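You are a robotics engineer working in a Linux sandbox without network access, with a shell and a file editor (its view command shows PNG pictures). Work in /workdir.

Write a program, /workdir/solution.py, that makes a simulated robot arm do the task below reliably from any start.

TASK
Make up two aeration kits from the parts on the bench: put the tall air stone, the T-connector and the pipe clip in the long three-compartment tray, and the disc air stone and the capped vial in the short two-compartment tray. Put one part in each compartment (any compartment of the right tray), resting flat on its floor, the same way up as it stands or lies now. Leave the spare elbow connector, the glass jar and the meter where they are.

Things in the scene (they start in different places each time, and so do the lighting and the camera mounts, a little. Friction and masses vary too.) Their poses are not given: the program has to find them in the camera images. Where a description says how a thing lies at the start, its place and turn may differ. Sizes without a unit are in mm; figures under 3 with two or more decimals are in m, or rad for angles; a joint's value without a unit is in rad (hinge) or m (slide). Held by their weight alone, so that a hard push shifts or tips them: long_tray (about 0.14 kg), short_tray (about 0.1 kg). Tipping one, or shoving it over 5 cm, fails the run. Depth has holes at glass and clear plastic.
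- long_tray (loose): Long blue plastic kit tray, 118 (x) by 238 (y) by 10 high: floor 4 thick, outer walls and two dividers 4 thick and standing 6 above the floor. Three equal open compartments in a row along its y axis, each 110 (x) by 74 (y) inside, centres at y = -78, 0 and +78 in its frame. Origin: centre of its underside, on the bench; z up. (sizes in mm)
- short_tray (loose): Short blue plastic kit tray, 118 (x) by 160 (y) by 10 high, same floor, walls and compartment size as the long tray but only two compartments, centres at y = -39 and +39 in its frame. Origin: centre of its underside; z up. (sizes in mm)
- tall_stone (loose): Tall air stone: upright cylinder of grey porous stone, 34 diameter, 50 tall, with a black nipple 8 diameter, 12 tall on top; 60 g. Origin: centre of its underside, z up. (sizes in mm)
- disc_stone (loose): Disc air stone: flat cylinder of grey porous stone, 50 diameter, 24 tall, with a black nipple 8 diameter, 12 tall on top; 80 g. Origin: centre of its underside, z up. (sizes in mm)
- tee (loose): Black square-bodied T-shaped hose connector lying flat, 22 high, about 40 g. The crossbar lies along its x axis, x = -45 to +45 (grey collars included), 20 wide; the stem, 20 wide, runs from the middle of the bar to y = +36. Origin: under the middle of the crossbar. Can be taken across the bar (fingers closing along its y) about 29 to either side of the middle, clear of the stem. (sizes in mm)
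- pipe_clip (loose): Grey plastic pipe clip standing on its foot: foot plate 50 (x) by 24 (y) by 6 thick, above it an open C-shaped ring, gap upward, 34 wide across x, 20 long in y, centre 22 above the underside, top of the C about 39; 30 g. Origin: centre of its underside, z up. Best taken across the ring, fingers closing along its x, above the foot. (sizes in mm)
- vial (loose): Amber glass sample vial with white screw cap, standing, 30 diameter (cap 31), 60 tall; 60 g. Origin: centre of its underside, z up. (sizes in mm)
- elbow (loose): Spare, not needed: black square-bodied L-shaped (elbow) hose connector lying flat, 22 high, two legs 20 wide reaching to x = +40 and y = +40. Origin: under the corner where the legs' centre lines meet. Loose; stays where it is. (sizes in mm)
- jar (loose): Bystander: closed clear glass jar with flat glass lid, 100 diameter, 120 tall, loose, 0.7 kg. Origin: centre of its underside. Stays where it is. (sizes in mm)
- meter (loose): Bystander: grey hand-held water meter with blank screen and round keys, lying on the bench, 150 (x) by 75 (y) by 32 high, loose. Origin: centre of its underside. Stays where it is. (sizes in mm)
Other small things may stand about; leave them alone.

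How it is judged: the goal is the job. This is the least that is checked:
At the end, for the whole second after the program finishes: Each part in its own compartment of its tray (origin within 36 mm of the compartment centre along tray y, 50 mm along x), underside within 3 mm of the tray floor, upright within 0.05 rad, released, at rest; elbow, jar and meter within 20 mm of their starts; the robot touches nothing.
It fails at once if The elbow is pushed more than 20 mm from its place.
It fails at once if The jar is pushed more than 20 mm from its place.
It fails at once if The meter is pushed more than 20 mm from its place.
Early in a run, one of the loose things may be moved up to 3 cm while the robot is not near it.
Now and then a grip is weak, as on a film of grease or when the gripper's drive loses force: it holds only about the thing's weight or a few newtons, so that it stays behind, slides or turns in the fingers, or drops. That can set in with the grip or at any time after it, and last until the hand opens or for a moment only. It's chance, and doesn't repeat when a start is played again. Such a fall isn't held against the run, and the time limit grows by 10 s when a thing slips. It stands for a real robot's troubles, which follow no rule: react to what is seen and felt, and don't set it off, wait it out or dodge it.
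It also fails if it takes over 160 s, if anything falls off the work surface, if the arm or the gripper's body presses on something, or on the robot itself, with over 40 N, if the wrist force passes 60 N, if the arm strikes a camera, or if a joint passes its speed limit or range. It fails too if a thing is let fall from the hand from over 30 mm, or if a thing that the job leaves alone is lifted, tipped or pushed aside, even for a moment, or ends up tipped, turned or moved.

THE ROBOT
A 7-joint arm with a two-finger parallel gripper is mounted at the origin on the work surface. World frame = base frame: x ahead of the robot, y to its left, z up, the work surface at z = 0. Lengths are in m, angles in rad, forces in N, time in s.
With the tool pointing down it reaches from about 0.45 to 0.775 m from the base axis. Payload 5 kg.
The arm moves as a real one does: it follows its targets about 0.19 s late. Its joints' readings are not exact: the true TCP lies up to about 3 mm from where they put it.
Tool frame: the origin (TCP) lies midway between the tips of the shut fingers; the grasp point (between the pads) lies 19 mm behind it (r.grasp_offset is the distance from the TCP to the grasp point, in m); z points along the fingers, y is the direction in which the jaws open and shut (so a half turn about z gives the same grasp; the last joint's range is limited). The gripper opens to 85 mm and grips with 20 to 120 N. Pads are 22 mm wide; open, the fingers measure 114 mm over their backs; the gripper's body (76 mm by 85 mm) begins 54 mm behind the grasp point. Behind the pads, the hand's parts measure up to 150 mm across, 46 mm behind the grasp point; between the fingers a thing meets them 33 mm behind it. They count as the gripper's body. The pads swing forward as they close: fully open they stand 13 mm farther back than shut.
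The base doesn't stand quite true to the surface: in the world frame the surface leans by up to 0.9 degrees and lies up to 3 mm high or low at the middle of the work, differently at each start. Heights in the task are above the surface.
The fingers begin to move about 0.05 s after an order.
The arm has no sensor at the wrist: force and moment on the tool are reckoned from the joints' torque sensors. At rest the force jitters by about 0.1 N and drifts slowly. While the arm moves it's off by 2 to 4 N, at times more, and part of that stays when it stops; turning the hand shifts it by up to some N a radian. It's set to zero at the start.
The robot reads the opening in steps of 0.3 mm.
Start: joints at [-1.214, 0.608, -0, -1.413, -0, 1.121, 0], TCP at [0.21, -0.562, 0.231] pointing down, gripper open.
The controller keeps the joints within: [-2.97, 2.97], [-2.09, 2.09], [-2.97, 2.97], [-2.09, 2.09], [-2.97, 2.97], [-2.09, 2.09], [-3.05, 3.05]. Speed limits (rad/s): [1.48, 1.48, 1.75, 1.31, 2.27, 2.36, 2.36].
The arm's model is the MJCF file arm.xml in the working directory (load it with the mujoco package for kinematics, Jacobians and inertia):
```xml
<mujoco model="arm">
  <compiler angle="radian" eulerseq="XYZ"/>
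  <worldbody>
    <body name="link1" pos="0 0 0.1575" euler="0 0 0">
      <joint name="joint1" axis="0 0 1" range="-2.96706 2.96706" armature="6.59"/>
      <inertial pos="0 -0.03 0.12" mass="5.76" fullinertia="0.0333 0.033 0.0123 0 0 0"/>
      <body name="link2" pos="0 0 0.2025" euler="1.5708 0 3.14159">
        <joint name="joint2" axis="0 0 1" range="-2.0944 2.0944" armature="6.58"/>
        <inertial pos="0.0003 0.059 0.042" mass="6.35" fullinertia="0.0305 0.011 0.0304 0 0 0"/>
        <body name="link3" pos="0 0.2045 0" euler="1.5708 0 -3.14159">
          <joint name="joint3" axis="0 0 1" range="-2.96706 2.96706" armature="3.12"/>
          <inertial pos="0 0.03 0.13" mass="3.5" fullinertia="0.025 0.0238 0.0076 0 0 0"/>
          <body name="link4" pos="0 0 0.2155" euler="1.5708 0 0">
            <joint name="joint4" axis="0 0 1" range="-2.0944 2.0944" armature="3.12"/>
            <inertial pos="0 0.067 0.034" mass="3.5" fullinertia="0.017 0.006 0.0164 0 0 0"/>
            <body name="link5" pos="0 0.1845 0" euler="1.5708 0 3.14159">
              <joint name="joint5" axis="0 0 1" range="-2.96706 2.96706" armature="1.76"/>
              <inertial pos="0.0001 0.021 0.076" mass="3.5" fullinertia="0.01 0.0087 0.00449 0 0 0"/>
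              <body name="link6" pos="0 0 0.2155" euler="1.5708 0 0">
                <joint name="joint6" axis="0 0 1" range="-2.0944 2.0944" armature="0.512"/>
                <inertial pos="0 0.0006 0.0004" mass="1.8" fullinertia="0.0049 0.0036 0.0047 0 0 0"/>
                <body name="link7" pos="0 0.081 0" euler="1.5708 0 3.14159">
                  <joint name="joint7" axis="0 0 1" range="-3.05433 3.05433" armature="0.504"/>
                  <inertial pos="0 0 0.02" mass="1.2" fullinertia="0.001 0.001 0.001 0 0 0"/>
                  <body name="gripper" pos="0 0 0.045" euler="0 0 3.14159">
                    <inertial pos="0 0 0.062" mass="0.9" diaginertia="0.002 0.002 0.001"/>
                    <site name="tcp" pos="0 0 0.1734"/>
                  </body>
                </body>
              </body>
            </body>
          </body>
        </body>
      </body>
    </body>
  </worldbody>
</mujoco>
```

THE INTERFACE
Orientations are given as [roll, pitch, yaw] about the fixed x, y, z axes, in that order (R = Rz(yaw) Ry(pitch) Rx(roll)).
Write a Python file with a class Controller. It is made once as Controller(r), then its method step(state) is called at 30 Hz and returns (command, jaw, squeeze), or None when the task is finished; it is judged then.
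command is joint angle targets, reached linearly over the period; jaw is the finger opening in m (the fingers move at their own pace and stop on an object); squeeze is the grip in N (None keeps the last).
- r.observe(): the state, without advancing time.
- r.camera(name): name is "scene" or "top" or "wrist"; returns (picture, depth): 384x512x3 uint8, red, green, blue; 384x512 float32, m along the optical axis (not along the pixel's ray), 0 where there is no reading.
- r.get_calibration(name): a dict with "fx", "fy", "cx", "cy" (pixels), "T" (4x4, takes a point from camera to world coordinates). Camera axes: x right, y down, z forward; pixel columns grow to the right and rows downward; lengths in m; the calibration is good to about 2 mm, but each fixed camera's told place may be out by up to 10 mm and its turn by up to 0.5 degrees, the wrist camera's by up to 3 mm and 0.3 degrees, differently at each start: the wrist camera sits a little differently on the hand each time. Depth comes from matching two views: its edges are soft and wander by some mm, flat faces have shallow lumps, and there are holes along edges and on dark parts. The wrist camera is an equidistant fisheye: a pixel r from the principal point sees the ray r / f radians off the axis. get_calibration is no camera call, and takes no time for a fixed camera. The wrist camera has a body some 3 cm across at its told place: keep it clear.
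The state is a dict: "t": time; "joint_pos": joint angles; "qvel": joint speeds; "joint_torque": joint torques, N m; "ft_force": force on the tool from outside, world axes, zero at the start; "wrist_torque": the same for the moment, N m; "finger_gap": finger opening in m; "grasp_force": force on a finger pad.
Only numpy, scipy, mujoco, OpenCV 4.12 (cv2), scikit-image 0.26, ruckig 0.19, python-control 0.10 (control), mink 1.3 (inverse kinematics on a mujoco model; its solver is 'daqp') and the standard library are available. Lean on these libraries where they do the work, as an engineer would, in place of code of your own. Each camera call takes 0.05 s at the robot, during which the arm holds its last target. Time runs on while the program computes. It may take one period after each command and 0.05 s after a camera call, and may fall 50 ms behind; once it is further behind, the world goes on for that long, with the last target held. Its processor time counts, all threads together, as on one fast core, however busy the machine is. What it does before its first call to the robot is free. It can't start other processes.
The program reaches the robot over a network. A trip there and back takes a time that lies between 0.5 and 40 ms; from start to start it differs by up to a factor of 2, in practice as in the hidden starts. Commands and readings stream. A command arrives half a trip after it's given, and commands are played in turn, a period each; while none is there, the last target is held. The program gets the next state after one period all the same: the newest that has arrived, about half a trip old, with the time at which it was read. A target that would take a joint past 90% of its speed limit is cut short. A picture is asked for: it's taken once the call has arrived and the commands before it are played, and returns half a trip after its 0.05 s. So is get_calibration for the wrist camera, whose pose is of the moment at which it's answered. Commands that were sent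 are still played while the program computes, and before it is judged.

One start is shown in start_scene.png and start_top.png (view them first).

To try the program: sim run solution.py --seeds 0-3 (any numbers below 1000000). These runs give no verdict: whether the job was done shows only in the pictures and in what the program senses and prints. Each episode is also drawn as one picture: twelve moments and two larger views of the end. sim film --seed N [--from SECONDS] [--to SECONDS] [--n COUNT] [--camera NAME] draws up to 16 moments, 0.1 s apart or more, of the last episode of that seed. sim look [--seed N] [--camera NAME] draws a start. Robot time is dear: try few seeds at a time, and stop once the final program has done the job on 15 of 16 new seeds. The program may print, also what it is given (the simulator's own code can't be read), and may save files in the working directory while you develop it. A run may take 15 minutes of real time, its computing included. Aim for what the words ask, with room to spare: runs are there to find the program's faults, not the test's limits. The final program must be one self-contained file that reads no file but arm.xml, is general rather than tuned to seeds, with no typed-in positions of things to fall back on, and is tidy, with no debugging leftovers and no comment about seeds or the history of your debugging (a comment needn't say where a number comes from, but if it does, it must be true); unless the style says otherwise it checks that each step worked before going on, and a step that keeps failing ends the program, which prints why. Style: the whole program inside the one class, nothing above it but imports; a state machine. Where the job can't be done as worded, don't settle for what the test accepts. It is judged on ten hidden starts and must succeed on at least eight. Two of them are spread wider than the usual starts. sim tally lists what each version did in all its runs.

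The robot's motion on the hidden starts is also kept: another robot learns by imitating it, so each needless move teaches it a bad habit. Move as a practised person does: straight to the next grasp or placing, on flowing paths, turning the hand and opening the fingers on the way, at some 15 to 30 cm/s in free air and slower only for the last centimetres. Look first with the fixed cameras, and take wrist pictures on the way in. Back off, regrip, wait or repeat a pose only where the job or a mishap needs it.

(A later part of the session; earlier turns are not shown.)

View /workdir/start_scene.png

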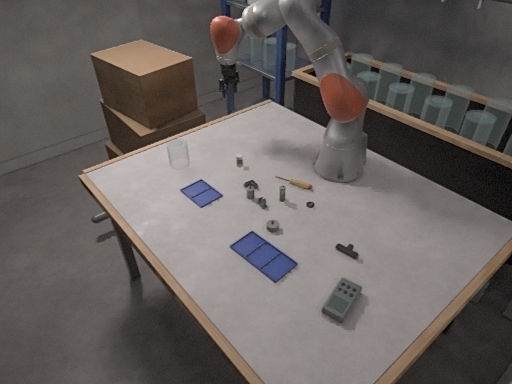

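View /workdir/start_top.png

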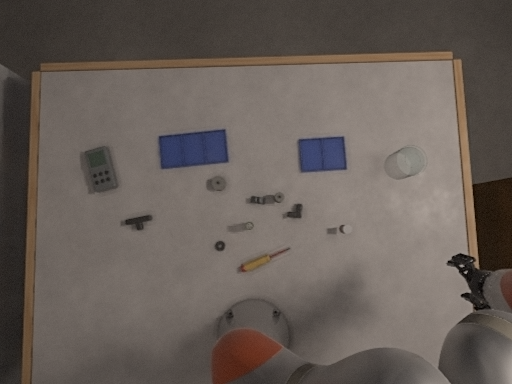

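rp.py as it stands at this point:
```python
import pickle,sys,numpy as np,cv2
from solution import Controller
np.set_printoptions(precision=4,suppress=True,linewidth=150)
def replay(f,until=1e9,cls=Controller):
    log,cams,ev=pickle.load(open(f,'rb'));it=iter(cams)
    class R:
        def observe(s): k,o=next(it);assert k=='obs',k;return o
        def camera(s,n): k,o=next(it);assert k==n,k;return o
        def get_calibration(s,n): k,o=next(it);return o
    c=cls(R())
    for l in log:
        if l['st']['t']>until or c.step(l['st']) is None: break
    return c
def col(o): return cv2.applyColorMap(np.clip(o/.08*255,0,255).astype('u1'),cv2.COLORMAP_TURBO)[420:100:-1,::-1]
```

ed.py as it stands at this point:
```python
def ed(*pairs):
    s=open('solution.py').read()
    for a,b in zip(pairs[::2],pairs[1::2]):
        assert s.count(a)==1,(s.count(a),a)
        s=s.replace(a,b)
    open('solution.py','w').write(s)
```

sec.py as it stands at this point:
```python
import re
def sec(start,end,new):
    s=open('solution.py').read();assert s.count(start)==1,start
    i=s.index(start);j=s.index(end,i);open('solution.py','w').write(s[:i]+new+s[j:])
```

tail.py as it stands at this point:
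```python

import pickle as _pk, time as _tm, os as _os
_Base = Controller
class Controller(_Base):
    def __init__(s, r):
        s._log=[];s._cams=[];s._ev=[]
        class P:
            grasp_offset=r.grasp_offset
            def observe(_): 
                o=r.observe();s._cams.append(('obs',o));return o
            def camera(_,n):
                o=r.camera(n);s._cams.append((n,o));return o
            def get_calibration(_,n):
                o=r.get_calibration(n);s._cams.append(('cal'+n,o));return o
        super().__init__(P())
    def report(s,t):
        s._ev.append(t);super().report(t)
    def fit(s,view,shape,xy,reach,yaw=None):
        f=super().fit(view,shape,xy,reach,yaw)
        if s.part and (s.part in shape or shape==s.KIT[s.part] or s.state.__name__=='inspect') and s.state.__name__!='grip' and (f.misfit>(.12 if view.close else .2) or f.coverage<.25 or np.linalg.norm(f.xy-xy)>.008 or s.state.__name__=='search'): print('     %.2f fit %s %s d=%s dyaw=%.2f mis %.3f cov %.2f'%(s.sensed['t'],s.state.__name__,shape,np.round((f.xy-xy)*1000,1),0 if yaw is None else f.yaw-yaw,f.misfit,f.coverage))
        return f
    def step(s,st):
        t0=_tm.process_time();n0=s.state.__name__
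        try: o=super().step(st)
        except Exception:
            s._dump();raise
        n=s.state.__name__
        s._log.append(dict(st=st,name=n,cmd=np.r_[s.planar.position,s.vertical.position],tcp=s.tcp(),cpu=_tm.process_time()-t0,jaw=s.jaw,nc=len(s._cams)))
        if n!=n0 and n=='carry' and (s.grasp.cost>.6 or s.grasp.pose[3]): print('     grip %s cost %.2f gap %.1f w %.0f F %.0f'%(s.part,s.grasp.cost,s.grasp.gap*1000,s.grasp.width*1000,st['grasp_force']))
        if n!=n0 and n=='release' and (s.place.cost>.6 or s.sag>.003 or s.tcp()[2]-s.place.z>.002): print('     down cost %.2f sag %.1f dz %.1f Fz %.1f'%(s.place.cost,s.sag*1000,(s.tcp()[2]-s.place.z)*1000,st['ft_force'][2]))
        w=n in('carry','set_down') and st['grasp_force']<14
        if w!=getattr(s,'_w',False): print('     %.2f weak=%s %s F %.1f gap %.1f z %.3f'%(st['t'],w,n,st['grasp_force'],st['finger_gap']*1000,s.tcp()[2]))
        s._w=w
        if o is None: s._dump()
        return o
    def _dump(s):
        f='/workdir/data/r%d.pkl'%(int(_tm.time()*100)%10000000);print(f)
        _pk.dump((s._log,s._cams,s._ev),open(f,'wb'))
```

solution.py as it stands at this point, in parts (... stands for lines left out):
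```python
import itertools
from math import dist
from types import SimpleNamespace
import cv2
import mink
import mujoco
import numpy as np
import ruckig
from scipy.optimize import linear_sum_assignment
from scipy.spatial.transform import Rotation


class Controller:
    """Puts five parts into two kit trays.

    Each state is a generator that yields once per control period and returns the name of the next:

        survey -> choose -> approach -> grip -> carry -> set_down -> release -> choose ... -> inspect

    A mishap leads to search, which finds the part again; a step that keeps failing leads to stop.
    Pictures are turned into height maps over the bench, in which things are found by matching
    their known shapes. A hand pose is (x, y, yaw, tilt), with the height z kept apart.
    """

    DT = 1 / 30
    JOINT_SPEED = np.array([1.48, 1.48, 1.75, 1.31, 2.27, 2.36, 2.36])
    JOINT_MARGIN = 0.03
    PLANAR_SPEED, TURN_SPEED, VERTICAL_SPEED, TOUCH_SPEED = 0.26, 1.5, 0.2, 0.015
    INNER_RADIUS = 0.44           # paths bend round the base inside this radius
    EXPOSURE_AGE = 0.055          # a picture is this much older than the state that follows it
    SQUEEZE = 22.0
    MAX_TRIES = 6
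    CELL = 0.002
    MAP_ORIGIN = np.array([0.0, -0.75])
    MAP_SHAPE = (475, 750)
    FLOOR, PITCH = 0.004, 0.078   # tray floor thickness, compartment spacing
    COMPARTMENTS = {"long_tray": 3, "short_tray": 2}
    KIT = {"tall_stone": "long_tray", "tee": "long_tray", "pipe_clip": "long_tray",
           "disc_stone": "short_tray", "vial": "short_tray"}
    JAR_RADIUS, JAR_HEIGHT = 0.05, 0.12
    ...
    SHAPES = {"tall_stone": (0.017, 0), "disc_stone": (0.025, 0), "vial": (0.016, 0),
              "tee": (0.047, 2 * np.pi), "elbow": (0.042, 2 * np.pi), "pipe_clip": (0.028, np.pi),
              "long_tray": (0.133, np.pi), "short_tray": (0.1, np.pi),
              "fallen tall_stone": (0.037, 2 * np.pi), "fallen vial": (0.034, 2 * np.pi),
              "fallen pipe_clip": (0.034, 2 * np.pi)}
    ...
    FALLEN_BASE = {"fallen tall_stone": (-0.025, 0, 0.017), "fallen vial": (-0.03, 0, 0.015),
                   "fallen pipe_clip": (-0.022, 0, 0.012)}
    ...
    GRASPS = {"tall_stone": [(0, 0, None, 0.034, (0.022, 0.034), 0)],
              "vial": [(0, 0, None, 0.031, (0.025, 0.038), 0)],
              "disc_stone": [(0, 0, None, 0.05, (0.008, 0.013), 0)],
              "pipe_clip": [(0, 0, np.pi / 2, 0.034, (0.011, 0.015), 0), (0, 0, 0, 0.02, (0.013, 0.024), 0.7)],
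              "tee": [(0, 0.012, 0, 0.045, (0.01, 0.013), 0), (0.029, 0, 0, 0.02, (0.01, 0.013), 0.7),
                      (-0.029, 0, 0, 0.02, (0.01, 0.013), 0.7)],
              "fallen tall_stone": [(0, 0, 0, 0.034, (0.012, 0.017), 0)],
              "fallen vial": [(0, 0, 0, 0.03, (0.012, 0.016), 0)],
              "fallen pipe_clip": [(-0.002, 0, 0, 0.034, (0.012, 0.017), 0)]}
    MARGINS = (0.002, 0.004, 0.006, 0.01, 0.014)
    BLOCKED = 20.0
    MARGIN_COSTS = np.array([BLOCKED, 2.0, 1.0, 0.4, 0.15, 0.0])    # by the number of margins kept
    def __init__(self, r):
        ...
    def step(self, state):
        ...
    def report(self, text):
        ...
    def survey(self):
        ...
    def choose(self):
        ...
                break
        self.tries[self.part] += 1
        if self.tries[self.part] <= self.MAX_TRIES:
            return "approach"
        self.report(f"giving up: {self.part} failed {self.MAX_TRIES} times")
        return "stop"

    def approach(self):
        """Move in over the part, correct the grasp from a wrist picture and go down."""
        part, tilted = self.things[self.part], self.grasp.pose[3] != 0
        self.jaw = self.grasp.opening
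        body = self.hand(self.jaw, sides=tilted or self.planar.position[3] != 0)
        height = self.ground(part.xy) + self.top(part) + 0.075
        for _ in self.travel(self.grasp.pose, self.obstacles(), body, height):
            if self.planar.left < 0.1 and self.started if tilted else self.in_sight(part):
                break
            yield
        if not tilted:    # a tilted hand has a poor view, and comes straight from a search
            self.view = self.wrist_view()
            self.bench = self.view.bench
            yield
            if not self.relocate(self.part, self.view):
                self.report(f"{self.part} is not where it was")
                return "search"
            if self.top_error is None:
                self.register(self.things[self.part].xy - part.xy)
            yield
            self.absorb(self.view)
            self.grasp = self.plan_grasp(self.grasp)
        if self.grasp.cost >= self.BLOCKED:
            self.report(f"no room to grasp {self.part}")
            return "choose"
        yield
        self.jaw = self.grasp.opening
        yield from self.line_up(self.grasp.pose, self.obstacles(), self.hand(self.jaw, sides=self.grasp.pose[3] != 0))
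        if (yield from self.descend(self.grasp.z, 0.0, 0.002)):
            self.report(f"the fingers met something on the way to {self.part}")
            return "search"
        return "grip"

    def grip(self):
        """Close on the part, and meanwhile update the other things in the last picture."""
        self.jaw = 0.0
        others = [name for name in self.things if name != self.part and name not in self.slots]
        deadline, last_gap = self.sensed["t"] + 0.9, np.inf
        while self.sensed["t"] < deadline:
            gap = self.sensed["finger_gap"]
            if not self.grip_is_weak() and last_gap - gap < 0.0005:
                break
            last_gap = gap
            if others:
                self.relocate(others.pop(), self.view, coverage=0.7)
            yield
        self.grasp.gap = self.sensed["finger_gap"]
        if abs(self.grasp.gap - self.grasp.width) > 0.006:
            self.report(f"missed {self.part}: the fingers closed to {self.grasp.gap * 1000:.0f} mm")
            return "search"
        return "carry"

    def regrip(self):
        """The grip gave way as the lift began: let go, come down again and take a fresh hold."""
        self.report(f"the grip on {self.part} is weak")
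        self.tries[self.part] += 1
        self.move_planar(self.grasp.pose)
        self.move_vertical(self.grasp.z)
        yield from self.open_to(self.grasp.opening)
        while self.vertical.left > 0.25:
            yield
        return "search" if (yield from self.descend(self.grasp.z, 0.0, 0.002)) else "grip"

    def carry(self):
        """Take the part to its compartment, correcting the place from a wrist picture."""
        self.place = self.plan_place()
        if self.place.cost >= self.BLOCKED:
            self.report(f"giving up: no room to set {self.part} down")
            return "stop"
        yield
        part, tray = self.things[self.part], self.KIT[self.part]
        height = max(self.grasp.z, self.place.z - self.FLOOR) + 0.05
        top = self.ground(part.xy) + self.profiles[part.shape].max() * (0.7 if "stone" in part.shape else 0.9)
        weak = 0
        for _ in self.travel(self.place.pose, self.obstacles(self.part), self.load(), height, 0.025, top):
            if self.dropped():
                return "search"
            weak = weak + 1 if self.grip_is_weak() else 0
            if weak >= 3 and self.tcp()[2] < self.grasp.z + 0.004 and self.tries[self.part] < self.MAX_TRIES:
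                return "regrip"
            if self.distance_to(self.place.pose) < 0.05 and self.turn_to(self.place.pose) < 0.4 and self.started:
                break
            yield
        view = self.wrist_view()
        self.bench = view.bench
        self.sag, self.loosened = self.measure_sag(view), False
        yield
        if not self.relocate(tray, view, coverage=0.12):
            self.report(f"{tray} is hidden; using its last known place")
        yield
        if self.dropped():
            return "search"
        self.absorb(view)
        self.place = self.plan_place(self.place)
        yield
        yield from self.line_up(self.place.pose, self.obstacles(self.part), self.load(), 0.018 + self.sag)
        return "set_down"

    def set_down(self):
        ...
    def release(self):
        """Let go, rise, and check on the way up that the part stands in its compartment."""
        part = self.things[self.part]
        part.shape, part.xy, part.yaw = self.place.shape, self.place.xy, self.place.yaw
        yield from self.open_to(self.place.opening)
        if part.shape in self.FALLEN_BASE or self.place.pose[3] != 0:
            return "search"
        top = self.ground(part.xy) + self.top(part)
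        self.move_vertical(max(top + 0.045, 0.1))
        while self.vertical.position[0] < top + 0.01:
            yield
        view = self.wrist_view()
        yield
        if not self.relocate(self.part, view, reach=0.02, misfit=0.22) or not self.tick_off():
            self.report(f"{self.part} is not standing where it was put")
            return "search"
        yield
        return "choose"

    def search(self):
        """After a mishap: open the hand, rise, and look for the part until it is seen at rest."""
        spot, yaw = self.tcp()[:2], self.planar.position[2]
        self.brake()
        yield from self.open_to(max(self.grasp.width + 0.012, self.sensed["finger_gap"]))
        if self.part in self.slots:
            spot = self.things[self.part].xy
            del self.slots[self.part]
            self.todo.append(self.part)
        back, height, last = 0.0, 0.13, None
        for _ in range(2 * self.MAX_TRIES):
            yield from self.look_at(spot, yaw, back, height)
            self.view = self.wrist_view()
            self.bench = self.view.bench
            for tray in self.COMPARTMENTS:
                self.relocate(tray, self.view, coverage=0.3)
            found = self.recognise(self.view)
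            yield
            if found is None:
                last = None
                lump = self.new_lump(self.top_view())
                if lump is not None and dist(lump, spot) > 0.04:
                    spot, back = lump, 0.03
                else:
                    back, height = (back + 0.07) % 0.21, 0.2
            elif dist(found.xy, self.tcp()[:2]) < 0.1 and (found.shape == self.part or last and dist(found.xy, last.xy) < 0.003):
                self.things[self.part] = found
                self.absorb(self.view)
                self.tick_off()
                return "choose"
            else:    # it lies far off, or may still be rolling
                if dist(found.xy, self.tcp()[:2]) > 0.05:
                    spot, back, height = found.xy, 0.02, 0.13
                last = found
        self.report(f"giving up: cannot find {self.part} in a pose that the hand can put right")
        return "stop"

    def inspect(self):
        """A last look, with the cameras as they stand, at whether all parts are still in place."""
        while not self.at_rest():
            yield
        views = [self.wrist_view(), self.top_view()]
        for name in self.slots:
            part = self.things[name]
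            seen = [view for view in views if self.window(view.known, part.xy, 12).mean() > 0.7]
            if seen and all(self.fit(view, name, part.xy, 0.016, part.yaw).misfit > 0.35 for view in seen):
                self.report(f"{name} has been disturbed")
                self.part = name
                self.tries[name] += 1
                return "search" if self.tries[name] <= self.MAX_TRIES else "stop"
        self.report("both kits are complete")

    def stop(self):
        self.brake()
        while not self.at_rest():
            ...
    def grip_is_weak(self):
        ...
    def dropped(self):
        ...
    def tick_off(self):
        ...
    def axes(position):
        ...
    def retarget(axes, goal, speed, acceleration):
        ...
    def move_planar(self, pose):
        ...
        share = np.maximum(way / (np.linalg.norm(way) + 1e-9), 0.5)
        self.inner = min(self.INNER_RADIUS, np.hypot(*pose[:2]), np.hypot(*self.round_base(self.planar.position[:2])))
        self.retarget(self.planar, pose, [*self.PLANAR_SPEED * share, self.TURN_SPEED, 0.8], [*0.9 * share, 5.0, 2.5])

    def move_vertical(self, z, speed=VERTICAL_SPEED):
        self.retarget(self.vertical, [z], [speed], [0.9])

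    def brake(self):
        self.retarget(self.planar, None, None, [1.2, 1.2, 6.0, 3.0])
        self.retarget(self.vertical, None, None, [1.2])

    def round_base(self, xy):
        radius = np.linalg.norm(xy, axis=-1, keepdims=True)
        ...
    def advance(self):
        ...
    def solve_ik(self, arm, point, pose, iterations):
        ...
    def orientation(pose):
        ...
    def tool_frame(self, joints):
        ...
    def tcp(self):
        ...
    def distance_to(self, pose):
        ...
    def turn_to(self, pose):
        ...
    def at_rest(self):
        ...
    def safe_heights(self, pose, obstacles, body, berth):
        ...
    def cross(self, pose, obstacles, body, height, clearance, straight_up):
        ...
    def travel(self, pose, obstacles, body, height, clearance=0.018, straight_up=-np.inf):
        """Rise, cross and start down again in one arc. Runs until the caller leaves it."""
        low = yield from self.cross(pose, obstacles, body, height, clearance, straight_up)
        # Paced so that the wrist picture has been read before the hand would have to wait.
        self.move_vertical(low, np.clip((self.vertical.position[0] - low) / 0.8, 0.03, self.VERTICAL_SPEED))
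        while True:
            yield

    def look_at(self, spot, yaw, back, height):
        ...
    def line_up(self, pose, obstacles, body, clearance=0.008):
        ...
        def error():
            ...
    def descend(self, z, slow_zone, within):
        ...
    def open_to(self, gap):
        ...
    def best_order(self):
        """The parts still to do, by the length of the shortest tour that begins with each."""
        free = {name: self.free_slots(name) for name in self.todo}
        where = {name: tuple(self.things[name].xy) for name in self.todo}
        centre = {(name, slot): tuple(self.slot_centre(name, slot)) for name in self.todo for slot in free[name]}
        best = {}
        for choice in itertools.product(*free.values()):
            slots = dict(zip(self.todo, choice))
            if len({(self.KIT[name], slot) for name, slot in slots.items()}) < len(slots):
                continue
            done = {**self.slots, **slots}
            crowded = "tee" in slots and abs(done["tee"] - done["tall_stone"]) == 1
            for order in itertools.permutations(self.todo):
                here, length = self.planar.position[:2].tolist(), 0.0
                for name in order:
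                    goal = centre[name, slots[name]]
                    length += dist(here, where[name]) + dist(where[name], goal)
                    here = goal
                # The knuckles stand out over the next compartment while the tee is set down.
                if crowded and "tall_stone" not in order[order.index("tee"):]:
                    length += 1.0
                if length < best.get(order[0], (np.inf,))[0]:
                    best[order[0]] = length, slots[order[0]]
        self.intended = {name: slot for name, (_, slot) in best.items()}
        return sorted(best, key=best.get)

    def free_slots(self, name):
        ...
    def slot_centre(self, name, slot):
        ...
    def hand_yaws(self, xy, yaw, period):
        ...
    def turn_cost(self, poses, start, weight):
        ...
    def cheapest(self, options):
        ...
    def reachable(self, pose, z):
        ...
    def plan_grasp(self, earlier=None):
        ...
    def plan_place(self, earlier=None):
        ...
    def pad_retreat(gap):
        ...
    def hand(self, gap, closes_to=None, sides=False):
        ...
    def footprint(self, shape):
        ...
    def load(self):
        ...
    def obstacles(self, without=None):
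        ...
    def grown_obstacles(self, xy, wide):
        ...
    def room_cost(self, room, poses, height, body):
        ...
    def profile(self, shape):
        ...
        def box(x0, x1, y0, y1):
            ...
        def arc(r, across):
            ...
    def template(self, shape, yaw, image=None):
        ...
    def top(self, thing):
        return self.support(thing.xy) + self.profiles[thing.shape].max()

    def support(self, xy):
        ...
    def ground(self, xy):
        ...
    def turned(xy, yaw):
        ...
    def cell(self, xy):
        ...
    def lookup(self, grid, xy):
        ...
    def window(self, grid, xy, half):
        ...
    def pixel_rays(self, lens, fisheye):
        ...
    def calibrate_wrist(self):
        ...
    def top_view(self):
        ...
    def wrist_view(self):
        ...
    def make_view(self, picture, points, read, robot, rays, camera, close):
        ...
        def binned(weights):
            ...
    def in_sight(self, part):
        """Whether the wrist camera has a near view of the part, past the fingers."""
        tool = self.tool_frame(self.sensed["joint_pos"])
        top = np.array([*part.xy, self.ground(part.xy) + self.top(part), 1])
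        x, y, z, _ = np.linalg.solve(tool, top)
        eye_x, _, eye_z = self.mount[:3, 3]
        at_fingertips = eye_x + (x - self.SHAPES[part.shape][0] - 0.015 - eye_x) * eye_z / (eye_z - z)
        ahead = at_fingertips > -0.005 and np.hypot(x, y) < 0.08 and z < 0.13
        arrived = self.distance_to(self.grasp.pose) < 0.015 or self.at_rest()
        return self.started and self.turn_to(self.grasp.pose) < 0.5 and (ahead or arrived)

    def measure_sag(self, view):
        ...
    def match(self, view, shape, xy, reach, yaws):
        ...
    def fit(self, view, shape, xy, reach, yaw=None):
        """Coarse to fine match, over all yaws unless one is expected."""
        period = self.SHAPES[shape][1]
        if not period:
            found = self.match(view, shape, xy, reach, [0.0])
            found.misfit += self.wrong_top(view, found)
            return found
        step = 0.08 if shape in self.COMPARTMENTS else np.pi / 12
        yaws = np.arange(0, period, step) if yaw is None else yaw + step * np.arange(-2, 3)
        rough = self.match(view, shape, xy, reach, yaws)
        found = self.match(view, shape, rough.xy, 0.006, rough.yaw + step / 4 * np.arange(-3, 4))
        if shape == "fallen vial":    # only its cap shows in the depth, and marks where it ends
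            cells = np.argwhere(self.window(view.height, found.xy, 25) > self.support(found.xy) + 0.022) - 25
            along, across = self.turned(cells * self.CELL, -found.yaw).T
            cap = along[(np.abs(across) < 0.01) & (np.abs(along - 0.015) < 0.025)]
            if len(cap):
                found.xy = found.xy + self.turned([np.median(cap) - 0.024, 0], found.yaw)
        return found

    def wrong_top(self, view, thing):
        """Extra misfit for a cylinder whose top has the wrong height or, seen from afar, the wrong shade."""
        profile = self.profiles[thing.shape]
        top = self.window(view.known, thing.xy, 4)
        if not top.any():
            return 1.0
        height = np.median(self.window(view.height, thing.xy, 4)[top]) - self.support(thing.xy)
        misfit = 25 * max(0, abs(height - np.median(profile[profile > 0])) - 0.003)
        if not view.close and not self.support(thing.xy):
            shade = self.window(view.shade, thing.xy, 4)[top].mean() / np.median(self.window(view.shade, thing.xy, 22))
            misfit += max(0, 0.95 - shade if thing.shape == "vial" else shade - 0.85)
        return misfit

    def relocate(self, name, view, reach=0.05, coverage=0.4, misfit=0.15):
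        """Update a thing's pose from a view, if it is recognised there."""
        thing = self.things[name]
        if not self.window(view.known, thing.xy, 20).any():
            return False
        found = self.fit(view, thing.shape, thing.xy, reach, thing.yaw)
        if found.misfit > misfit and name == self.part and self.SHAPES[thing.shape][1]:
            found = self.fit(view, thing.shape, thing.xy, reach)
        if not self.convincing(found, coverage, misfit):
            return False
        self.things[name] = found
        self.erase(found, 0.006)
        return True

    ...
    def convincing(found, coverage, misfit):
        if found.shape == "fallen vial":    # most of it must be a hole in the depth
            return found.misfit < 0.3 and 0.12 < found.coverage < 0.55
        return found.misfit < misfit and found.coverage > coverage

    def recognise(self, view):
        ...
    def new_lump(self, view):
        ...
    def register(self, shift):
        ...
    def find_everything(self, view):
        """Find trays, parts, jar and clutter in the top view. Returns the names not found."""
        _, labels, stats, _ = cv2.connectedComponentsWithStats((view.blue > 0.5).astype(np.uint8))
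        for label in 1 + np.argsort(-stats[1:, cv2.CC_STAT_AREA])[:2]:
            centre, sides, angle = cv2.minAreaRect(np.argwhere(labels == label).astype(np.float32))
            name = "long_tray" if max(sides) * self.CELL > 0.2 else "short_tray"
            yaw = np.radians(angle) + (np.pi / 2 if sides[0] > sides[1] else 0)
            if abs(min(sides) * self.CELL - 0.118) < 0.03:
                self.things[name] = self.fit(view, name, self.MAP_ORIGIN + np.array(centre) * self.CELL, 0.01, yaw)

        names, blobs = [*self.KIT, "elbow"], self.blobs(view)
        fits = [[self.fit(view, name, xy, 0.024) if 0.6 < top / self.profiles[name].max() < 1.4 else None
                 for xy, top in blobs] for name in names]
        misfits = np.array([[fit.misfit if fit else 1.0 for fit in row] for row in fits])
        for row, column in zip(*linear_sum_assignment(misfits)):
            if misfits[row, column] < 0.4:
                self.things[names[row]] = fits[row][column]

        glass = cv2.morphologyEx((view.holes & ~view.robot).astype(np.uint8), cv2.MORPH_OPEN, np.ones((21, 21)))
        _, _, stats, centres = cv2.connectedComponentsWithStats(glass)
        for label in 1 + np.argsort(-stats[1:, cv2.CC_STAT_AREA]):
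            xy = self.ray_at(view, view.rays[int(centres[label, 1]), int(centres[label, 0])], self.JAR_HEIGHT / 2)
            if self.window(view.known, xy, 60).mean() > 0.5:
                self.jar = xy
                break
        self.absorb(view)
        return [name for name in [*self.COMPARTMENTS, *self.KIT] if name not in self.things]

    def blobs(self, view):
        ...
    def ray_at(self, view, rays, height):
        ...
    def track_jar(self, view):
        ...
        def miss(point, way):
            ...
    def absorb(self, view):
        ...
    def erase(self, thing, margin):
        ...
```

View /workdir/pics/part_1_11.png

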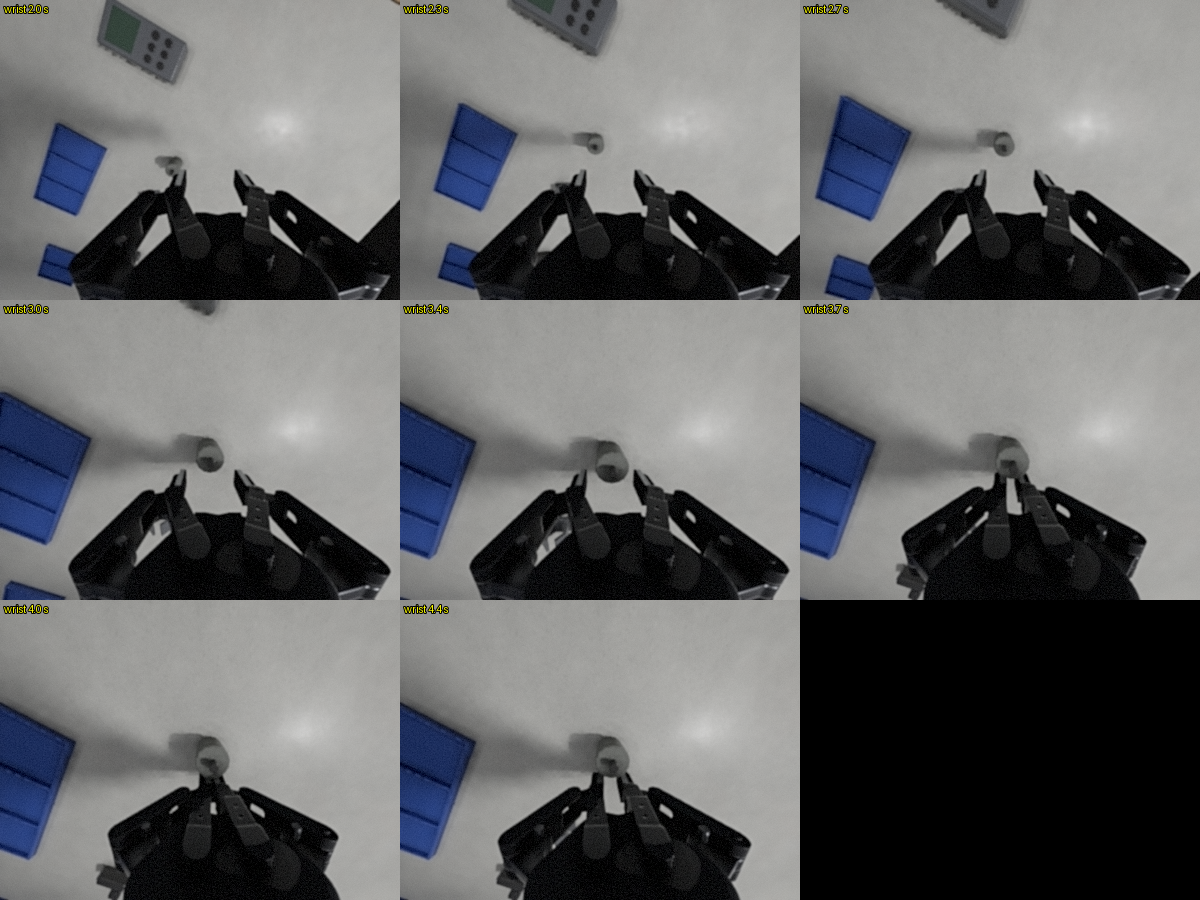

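```bash
cd /workdir; python - <<'E'
from rp import *
f='data/r1624485.pkl'
for t in (1,2.5,5.8,6.3):
    c=replay(f,t);print(t,c.things['tall_stone'].xy,c.things['long_tray'].xy,c.top_error,c.view and c.view.tool[:3,3])
log=pickle.load(open(f,'rb'))[0]
for l in log:
    if 2<l['st']['t']<2.8: print(l['st']['t'],l['tcp'])
E
sim film --seed 11 --from 1.9 --to 2.7 --n 9 --camera scene
```

View /workdir/pics/part_2_11.png

```text
1 [ 0.3649 -0.3047] [ 0.6195 -0.1765] None None
2.5 [ 0.3731 -0.3042] [ 0.6278 -0.176 ] [0.0083 0.0005] [ 0.35   -0.3313  0.1443]
  4.22 s  missed tall_stone: the fingers closed to 0 mm
5.8 [ 0.3824 -0.3299] [ 0.6292 -0.1739] [0.0083 0.0005] [ 0.3732 -0.3043  0.1269]
  4.22 s  missed tall_stone: the fingers closed to 0 mm
6.3 [ 0.3822 -0.33  ] [ 0.6292 -0.1739] [0.0083 0.0005] [ 0.3732 -0.3043  0.1269]
2.0083 [ 0.3231 -0.376   0.1643]
2.0417 [ 0.3275 -0.3686  0.1618]
2.075 [ 0.332  -0.3613  0.1591]
2.1083 [ 0.3363 -0.3541  0.1562]
2.1417 [ 0.3405 -0.3471  0.1531]
2.175 [ 0.3445 -0.3405  0.1498]
2.2083 [ 0.3481 -0.3343  0.1465]
2.3167 [ 0.3572 -0.3186  0.1352]
2.35 [ 0.359  -0.3154  0.1323]
2.3833 [ 0.3604 -0.3129  0.13  ]
2.4167 [ 0.3615 -0.3109  0.1277]
2.45 [ 0.3624 -0.3094  0.1251]
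2.4833 [ 0.363  -0.3082  0.1224]
2.5167 [ 0.3636 -0.3073  0.1194]
2.55 [ 0.3641 -0.3067  0.1162]
2.5833 [ 0.3645 -0.3061  0.1127]
2.6167 [ 0.365  -0.3058  0.1089]
2.65 [ 0.3657 -0.3056  0.1047]
2.6833 [ 0.3666 -0.3053  0.1001]
2.7167 [ 0.3677 -0.3052  0.0952]
2.75 [ 0.3688 -0.3051  0.0898]
2.7833 [ 0.3698 -0.3049  0.084 ]
picture: /workdir/pics/part_2_11.png
```

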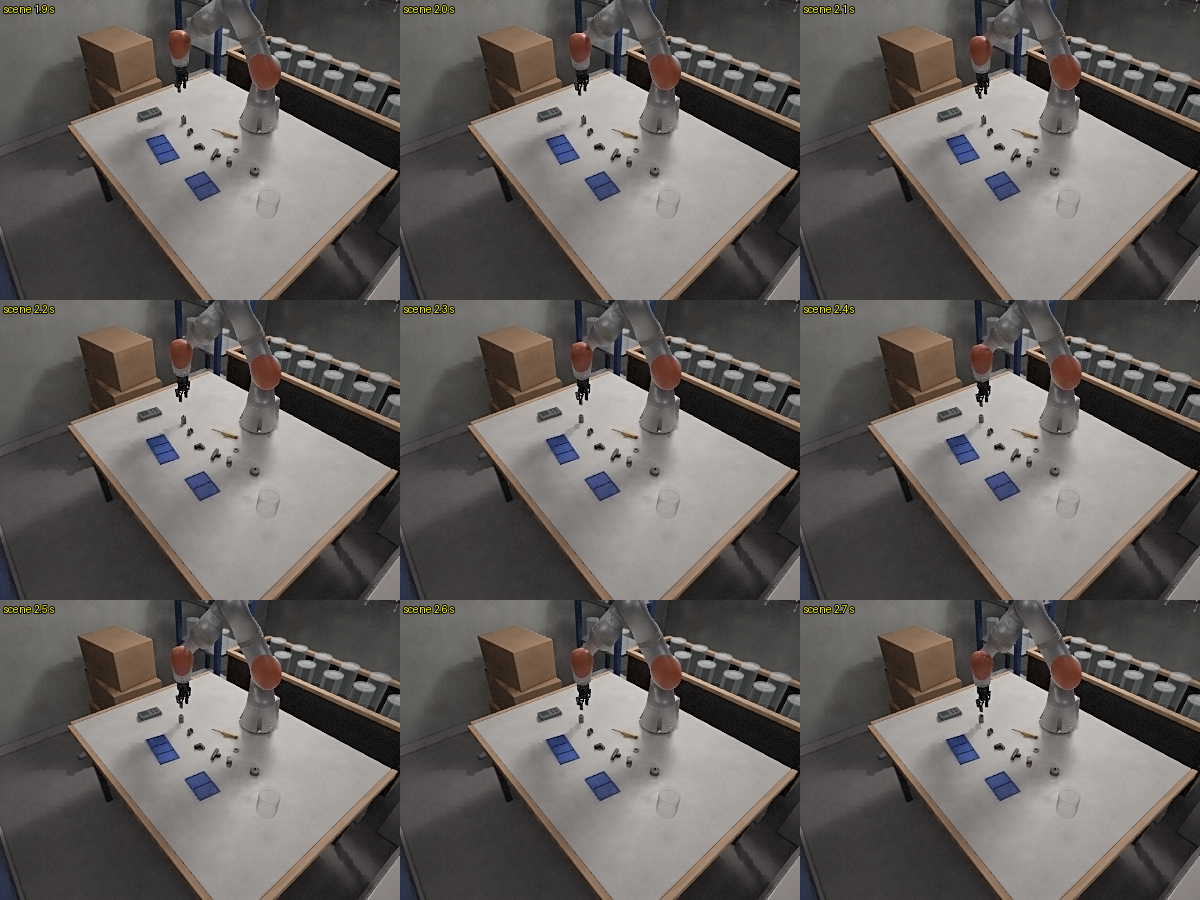

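```bash
cd /workdir; python - <<'E'
from ed import ed
from sec import sec
sec('    def approach(self)','    def grip(self)','''    def approach(self):
        """Move in over the part until the wrist camera has it in sight."""
        part, tilted = self.things[self.part], self.grasp.pose[3] != 0
        if tilted and self.grasp.cost >= self.BLOCKED:
            self.report(f"no room to grasp {self.part}")
            return "choose"
        self.jaw = self.grasp.opening
        body = self.hand(self.jaw, sides=tilted or self.planar.position[3] != 0)
        for _ in self.travel(self.grasp.pose, self.obstacles(), body, self.top(part) + 0.075):
            # A tilted hand has a poor view, and comes straight from a search.
            if self.started and tilted and self.planar.left < 0.1:
                return "reach"
            if self.started and not tilted and self.in_sight(part):
                return "aim"
            yield

    def aim(self):
        """Correct the grasp from a wrist picture, taken on the move."""
        expected, first = self.things[self.part].xy, self.top_error is None
        self.view = self.wrist_view()
        self.bench = self.view.bench
        yield
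        if not self.relocate(self.part, self.view):
            self.report(f"{self.part} is not where it was")
            return "search"
        if first:
            self.register(self.things[self.part].xy - expected)
        yield
        self.absorb(self.view)
        self.grasp = self.plan_grasp(self.grasp)
        if self.grasp.cost >= self.BLOCKED:
            self.report(f"no room to grasp {self.part}")
            return "choose"
        yield
        self.jaw = self.grasp.opening
        yield from self.line_up(self.grasp.pose, self.obstacles(), self.hand(self.jaw))
        if not first:
            return "reach"
        # This early a thing may still be moved until the hand is near, so look once more from close by.
        top = self.top(self.things[self.part])
        self.sink_to(top + 0.012)
        while self.tcp()[2] > top + 0.05:
            yield
        return "aim"

    def reach(self):
        """Bring the fingers down round the part."""
        if (yield from self.descend(self.grasp.z, 0.0, 0.002)):
            self.report(f"the fingers met something on the way to {self.part}")
            return "search"
        return "grip"

''')
ed('survey -> choose -> approach -> grip -> carry -> set_down -> release -> choose ... -> inspect','survey -> choose -> approach -> aim -> reach -> grip -> carry -> set_down -> release\n               -> choose -> ... -> inspect',
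'A mishap leads to search, which finds the part again; a step that keeps failing leads to stop.','A mishap leads to regrip or to search; a step that keeps failing leads to stop.',
'''            if not self.grip_is_weak() and last_gap - gap < 0.0005:''','''            if gap < self.grasp.width - 0.008 or (not self.grip_is_weak() and last_gap - gap < 0.0005):''',
'''        self.move_vertical(self.grasp.z)
        yield from self.open_to(self.grasp.opening)
        while self.vertical.left > 0.25:
            yield
        return "search" if (yield from self.descend(self.grasp.z, 0.0, 0.002)) else "grip"
''','''        self.retarget(self.vertical, [self.grasp.z], [self.VERTICAL_SPEED], [2.0])
        yield from self.open_to(self.grasp.opening)
        while self.vertical.left > 0:
            yield
        return "reach"
''',
'''        top = self.ground(part.xy) + self.profiles[part.shape].max() * (0.7 if "stone" in part.shape else 0.9)
''','''        top = self.ground(part.xy) + self.body_height(part.shape)    # fingers that slip off must not tip it
''',
'''        self.place = self.plan_place(self.place)
        yield
''','''        self.place = self.plan_place(self.place)
        yield
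        if self.place.cost >= self.BLOCKED and self.tries[self.part] < self.MAX_TRIES:
            self.tries[self.part] += 1
            return "carry"
''',
'''        top = self.ground(part.xy) + self.top(part)
        self.move_vertical(max(top + 0.045, 0.1))''','''        top = self.top(part)
        self.move_vertical(max(top + 0.045, 0.1))''',
'self.ground(part.xy) + self.top(part), 1]','self.top(part), 1]',
'''        return self.support(thing.xy) + self.profiles[thing.shape].max()
''','''        return self.ground(thing.xy) + self.support(thing.xy) + self.profiles[thing.shape].max()

    def body_height(self, shape):
        profile = self.profiles[shape]
        return np.median(profile[profile > 0.007])
''',
'''        low = yield from self.cross(pose, obstacles, body, height, clearance, straight_up)
        # Paced so that the wrist picture has been read before the hand would have to wait.
        self.move_vertical(low, np.clip((self.vertical.position[0] - low) / 0.8, 0.03, self.VERTICAL_SPEED))
''','''        self.sink_to((yield from self.cross(pose, obstacles, body, height, clearance, straight_up)))
''','''    def brake(self):''','''    def sink_to(self, z):
        """Start down, paced so that a wrist picture has been read before the hand would have to wait."""
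        self.move_vertical(z, np.clip((self.vertical.position[0] - z) / 0.65, 0.03, self.VERTICAL_SPEED))

    def brake(self):''',
'return self.started and self.turn_to(self.grasp.pose) < 0.5','return self.turn_to(self.grasp.pose) < 0.5',
'''            found.misfit += self.wrong_top(view, found)
''','''            found.misfit += 0 if shape == "disc_stone" else self.wrong_top(view, found)
''',
'''        profile = self.profiles[thing.shape]
        top = self.window''','''        top = self.window''',
'''        misfit = 25 * max(0, abs(height - np.median(profile[profile > 0])) - 0.003)''','''        misfit = (40 if view.close else 25) * max(0, abs(height - self.body_height(thing.shape)) - 0.003)''',
'''        return found.misfit < misfit and found.coverage > coverage''','''        if "pipe_clip" in found.shape:    # a slanting view looks under its ring
            misfit += 0.07
        return found.misfit < misfit and found.coverage > coverage''',
'''        if found.misfit > misfit and name == self.part and self.SHAPES[thing.shape][1]:''','''        if not self.convincing(found, coverage, misfit) and name == self.part and self.SHAPES[thing.shape][1]:''',
'''            crowded = "tee" in slots and abs(done["tee"] - done["tall_stone"]) == 1
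''','''            # The knuckles stand out beyond the compartment while the tee is set down.
            crowded = "tee" in slots and abs(done["tee"] - done["tall_stone"]) == 1
            by_jar = "tee" in slots and self.jar is not None and dist(centre["tee", slots["tee"]], self.jar) < 0.15
''','self.planar.position[:2].tolist(), 0.0','self.planar.position[:2].tolist(), 2.0 * by_jar',
'''                # The knuckles stand out over the next compartment while the tee is set down.
''','',
'if self.window(view.known, xy, 60).mean() > 0.5:','if np.hypot(*xy) < 0.9 and self.window(view.known, xy, 60).mean() > 0.4:',
'''                self.report(f"{name} has been disturbed")
                self.part = name
                self.tries[name] += 1
                return "search" if self.tries[name] <= self.MAX_TRIES else "stop"
''','''                self.part = name
                self.tries[name] += 1
                if self.tries[name] > self.MAX_TRIES:
                    self.report(f"giving up: {name} does not stay in place")
                    return "stop"
                self.report(f"{name} has been disturbed")
                return "search"
''')
sec('''            if found is None:
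                last = None''','''        self.report(f"giving up: cannot find {self.part} in''','''            if found is None:
                lump = self.new_lump(self.top_view())
                if lump is not None and dist(lump, spot) > 0.04:
                    spot, back = lump, 0.03
                else:
                    back, height = (back + 0.07) % 0.21, 0.2
                continue
            away = dist(found.xy, self.tcp()[:2])
            still = found.shape == self.part or (last is not None and dist(found.xy, last.xy) < 0.003)
            if still and away < 0.1:
                self.things[self.part] = found
                self.absorb(self.view)
                self.tick_off()
                return "choose"
            if away > 0.05:
                spot, back, height = found.xy, 0.02, 0.13
            last = found
''')
E
cat > wall.py <<'E'

_Base2 = Controller
class Controller(_Base2):
    _done=()
    def set_down(s):
        if s.part not in s._done and s.place.pose[3]==0:
            s._done+=(s.part,)
            tray=s.things[s.KIT[s.part]];sg=np.random.choice([-1,1])
            if np.random.rand()<.5:
                p=s.place.pose.copy();p[:2]+=s.turned([sg*np.random.uniform(.045,.06),0],tray.yaw);print('     WALL',s.part)
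                s.move_vertical(s.place.z+.02);s.move_planar(p)
                while not s.at_rest(): yield
                s.place.z+=.006
            else:
                print('     THROW',s.part)
                s.move_vertical(s.place.z+.022)
                while not s.at_rest(): yield
                p=s.place.pose.copy();p[:2]+=s.turned([-.1,0],tray.yaw)*np.sign(np.cos(tray.yaw));s.move_planar(p)
                for _ in range(9): yield
                s.jaw=s.grasp.width+.012
                for _ in range(5): yield
                return 'search'
        return (yield from super().set_down())
E
sed -i "s/ or s.state.__name__=='search'):/) and f.misfit<.4:/" tail.py
cat solution.py tail.py wall.py > dbgwall.py; sim run dbgwall.py --seeds 14,15
```

```text
seed 14: ran (16.35 s, 0.56 s of it while the program computed)
  peaks (forces smoothed over 0.04 s; joint_speed as a share of its limit): {'wrist_N': 12.77, 'joint_speed': 0.64}
  printed:
         THROW tall_stone
         8.48 weak=True set_down F 0.0 gap 34.5 z 0.048
         8.55 weak=False search F 0.0 gap 43.8 z 0.048
         grip tall_stone cost 5.01 gap 33.1 w 34 F 25
     14.62 s  giving up: no room to set tall_stone down
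    /workdir/data/r1645596.pkl
seed 15: ran (38.6 s, 1.32 s of it while the program computed)
  peaks (forces smoothed over 0.04 s; joint_speed as a share of its limit): {'wrist_N': 13.71, 'joint_speed': 0.57}
  printed:
         4.61 weak=True carry F 11.1 gap 49.0 z 0.001
      4.67 s  the grip on disc_stone is weak
         4.67 weak=False regrip F 4.2 gap 49.3 z 0.002
         WALL disc_stone
     11.21 s  disc_stone is not standing where it was put
         11.78 fit search disc_stone d=[-8.7  5.1] dyaw=0.00 mis 0.278 cov 0.74
     16.80 s  disc_stone placed
         WALL pipe_clip
     25.50 s  pipe_clip is not standing where it was put
         26.03 fit search pipe_clip d=[-5.2  3.1] dyaw=0.00 mis 0.260 cov 0.99
         26.41 fit aim pipe_clip d=[-0.   0.1] dyaw=-0.02 mis 0.297 cov 0.97
         26.41 fit aim pipe_clip d=[-0.  0.] dyaw=0.00 mis 0.297 cov 0.97
     26.41 s  pipe_clip is not where it was
         26.81 fit search pipe_clip d=[-5.7  3.1] dyaw=0.00 mis 0.260 cov 0.98
         27.15 fit aim pipe_clip d=[-0.   0.3] dyaw=-0.02 mis 0.258 cov 0.97
         27.15 fit aim pipe_clip d=[-0.   0.3] dyaw=0.00 mis 0.258 cov 0.97
     27.15 s  pipe_clip is not where it was
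         27.55 fit search pipe_clip d=[-5.   3.4] dyaw=0.00 mis 0.274 cov 0.99
         28.73 fit search pipe_clip d=[-5.6  3.7] dyaw=0.00 mis 0.259 cov 0.97
         29.62 fit aim pipe_clip d=[1.7 1.2] dyaw=-0.12 mis 0.270 cov 0.99
         29.62 fit aim pipe_clip d=[1.6 1.2] dyaw=0.00 mis 0.271 cov 0.99
     29.62 s  pipe_clip is not where it was
         30.45 fit search pipe_clip d=[-6.   3.2] dyaw=0.00 mis 0.280 cov 0.99
         31.66 fit search pipe_clip d=[-6.1  4.1] dyaw=0.00 mis 0.262 cov 0.97
         32.59 fit aim pipe_clip d=[3.  1.7] dyaw=-0.13 mis 0.285 cov 0.98
         32.59 fit aim pipe_clip d=[2.9 1.7] dyaw=0.00 mis 0.285 cov 0.98
     32.59 s  pipe_clip is not where it was
         33.39 fit search pipe_clip d=[10.7  9.8] dyaw=0.00 mis 0.277 cov 0.22
         33.39 fit search fallen pipe_clip d=[12.1 18.7] dyaw=0.00 mis 0.260 cov 0.24
         33.39 fit search pipe_clip d=[-5.9  3.6] dyaw=0.00 mis 0.291 cov 0.99
         34.60 fit search pipe_clip d=[-5.7  4.3] dyaw=0.00 mis 0.196 cov 0.95
         35.52 fit aim pipe_clip d=[2.7 2. ] dyaw=-0.01 mis 0.278 cov 0.98
         35.52 fit aim pipe_clip d=[2.7 2. ] dyaw=0.00 mis 0.278 cov 0.98
     35.52 s  pipe_clip is not where it was
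         37.02 fit search pipe_clip d=[-5.7  3.7] dyaw=0.00 mis 0.269 cov 0.99
     37.24 s  giving up: pipe_clip failed 6 times
    /workdir/data/r1651908.pkl
seed 14 drawn, picture: /workdir/pics/film_32_14.png
seed 15 drawn, picture: /workdir/pics/film_32_15.png
2 run
```

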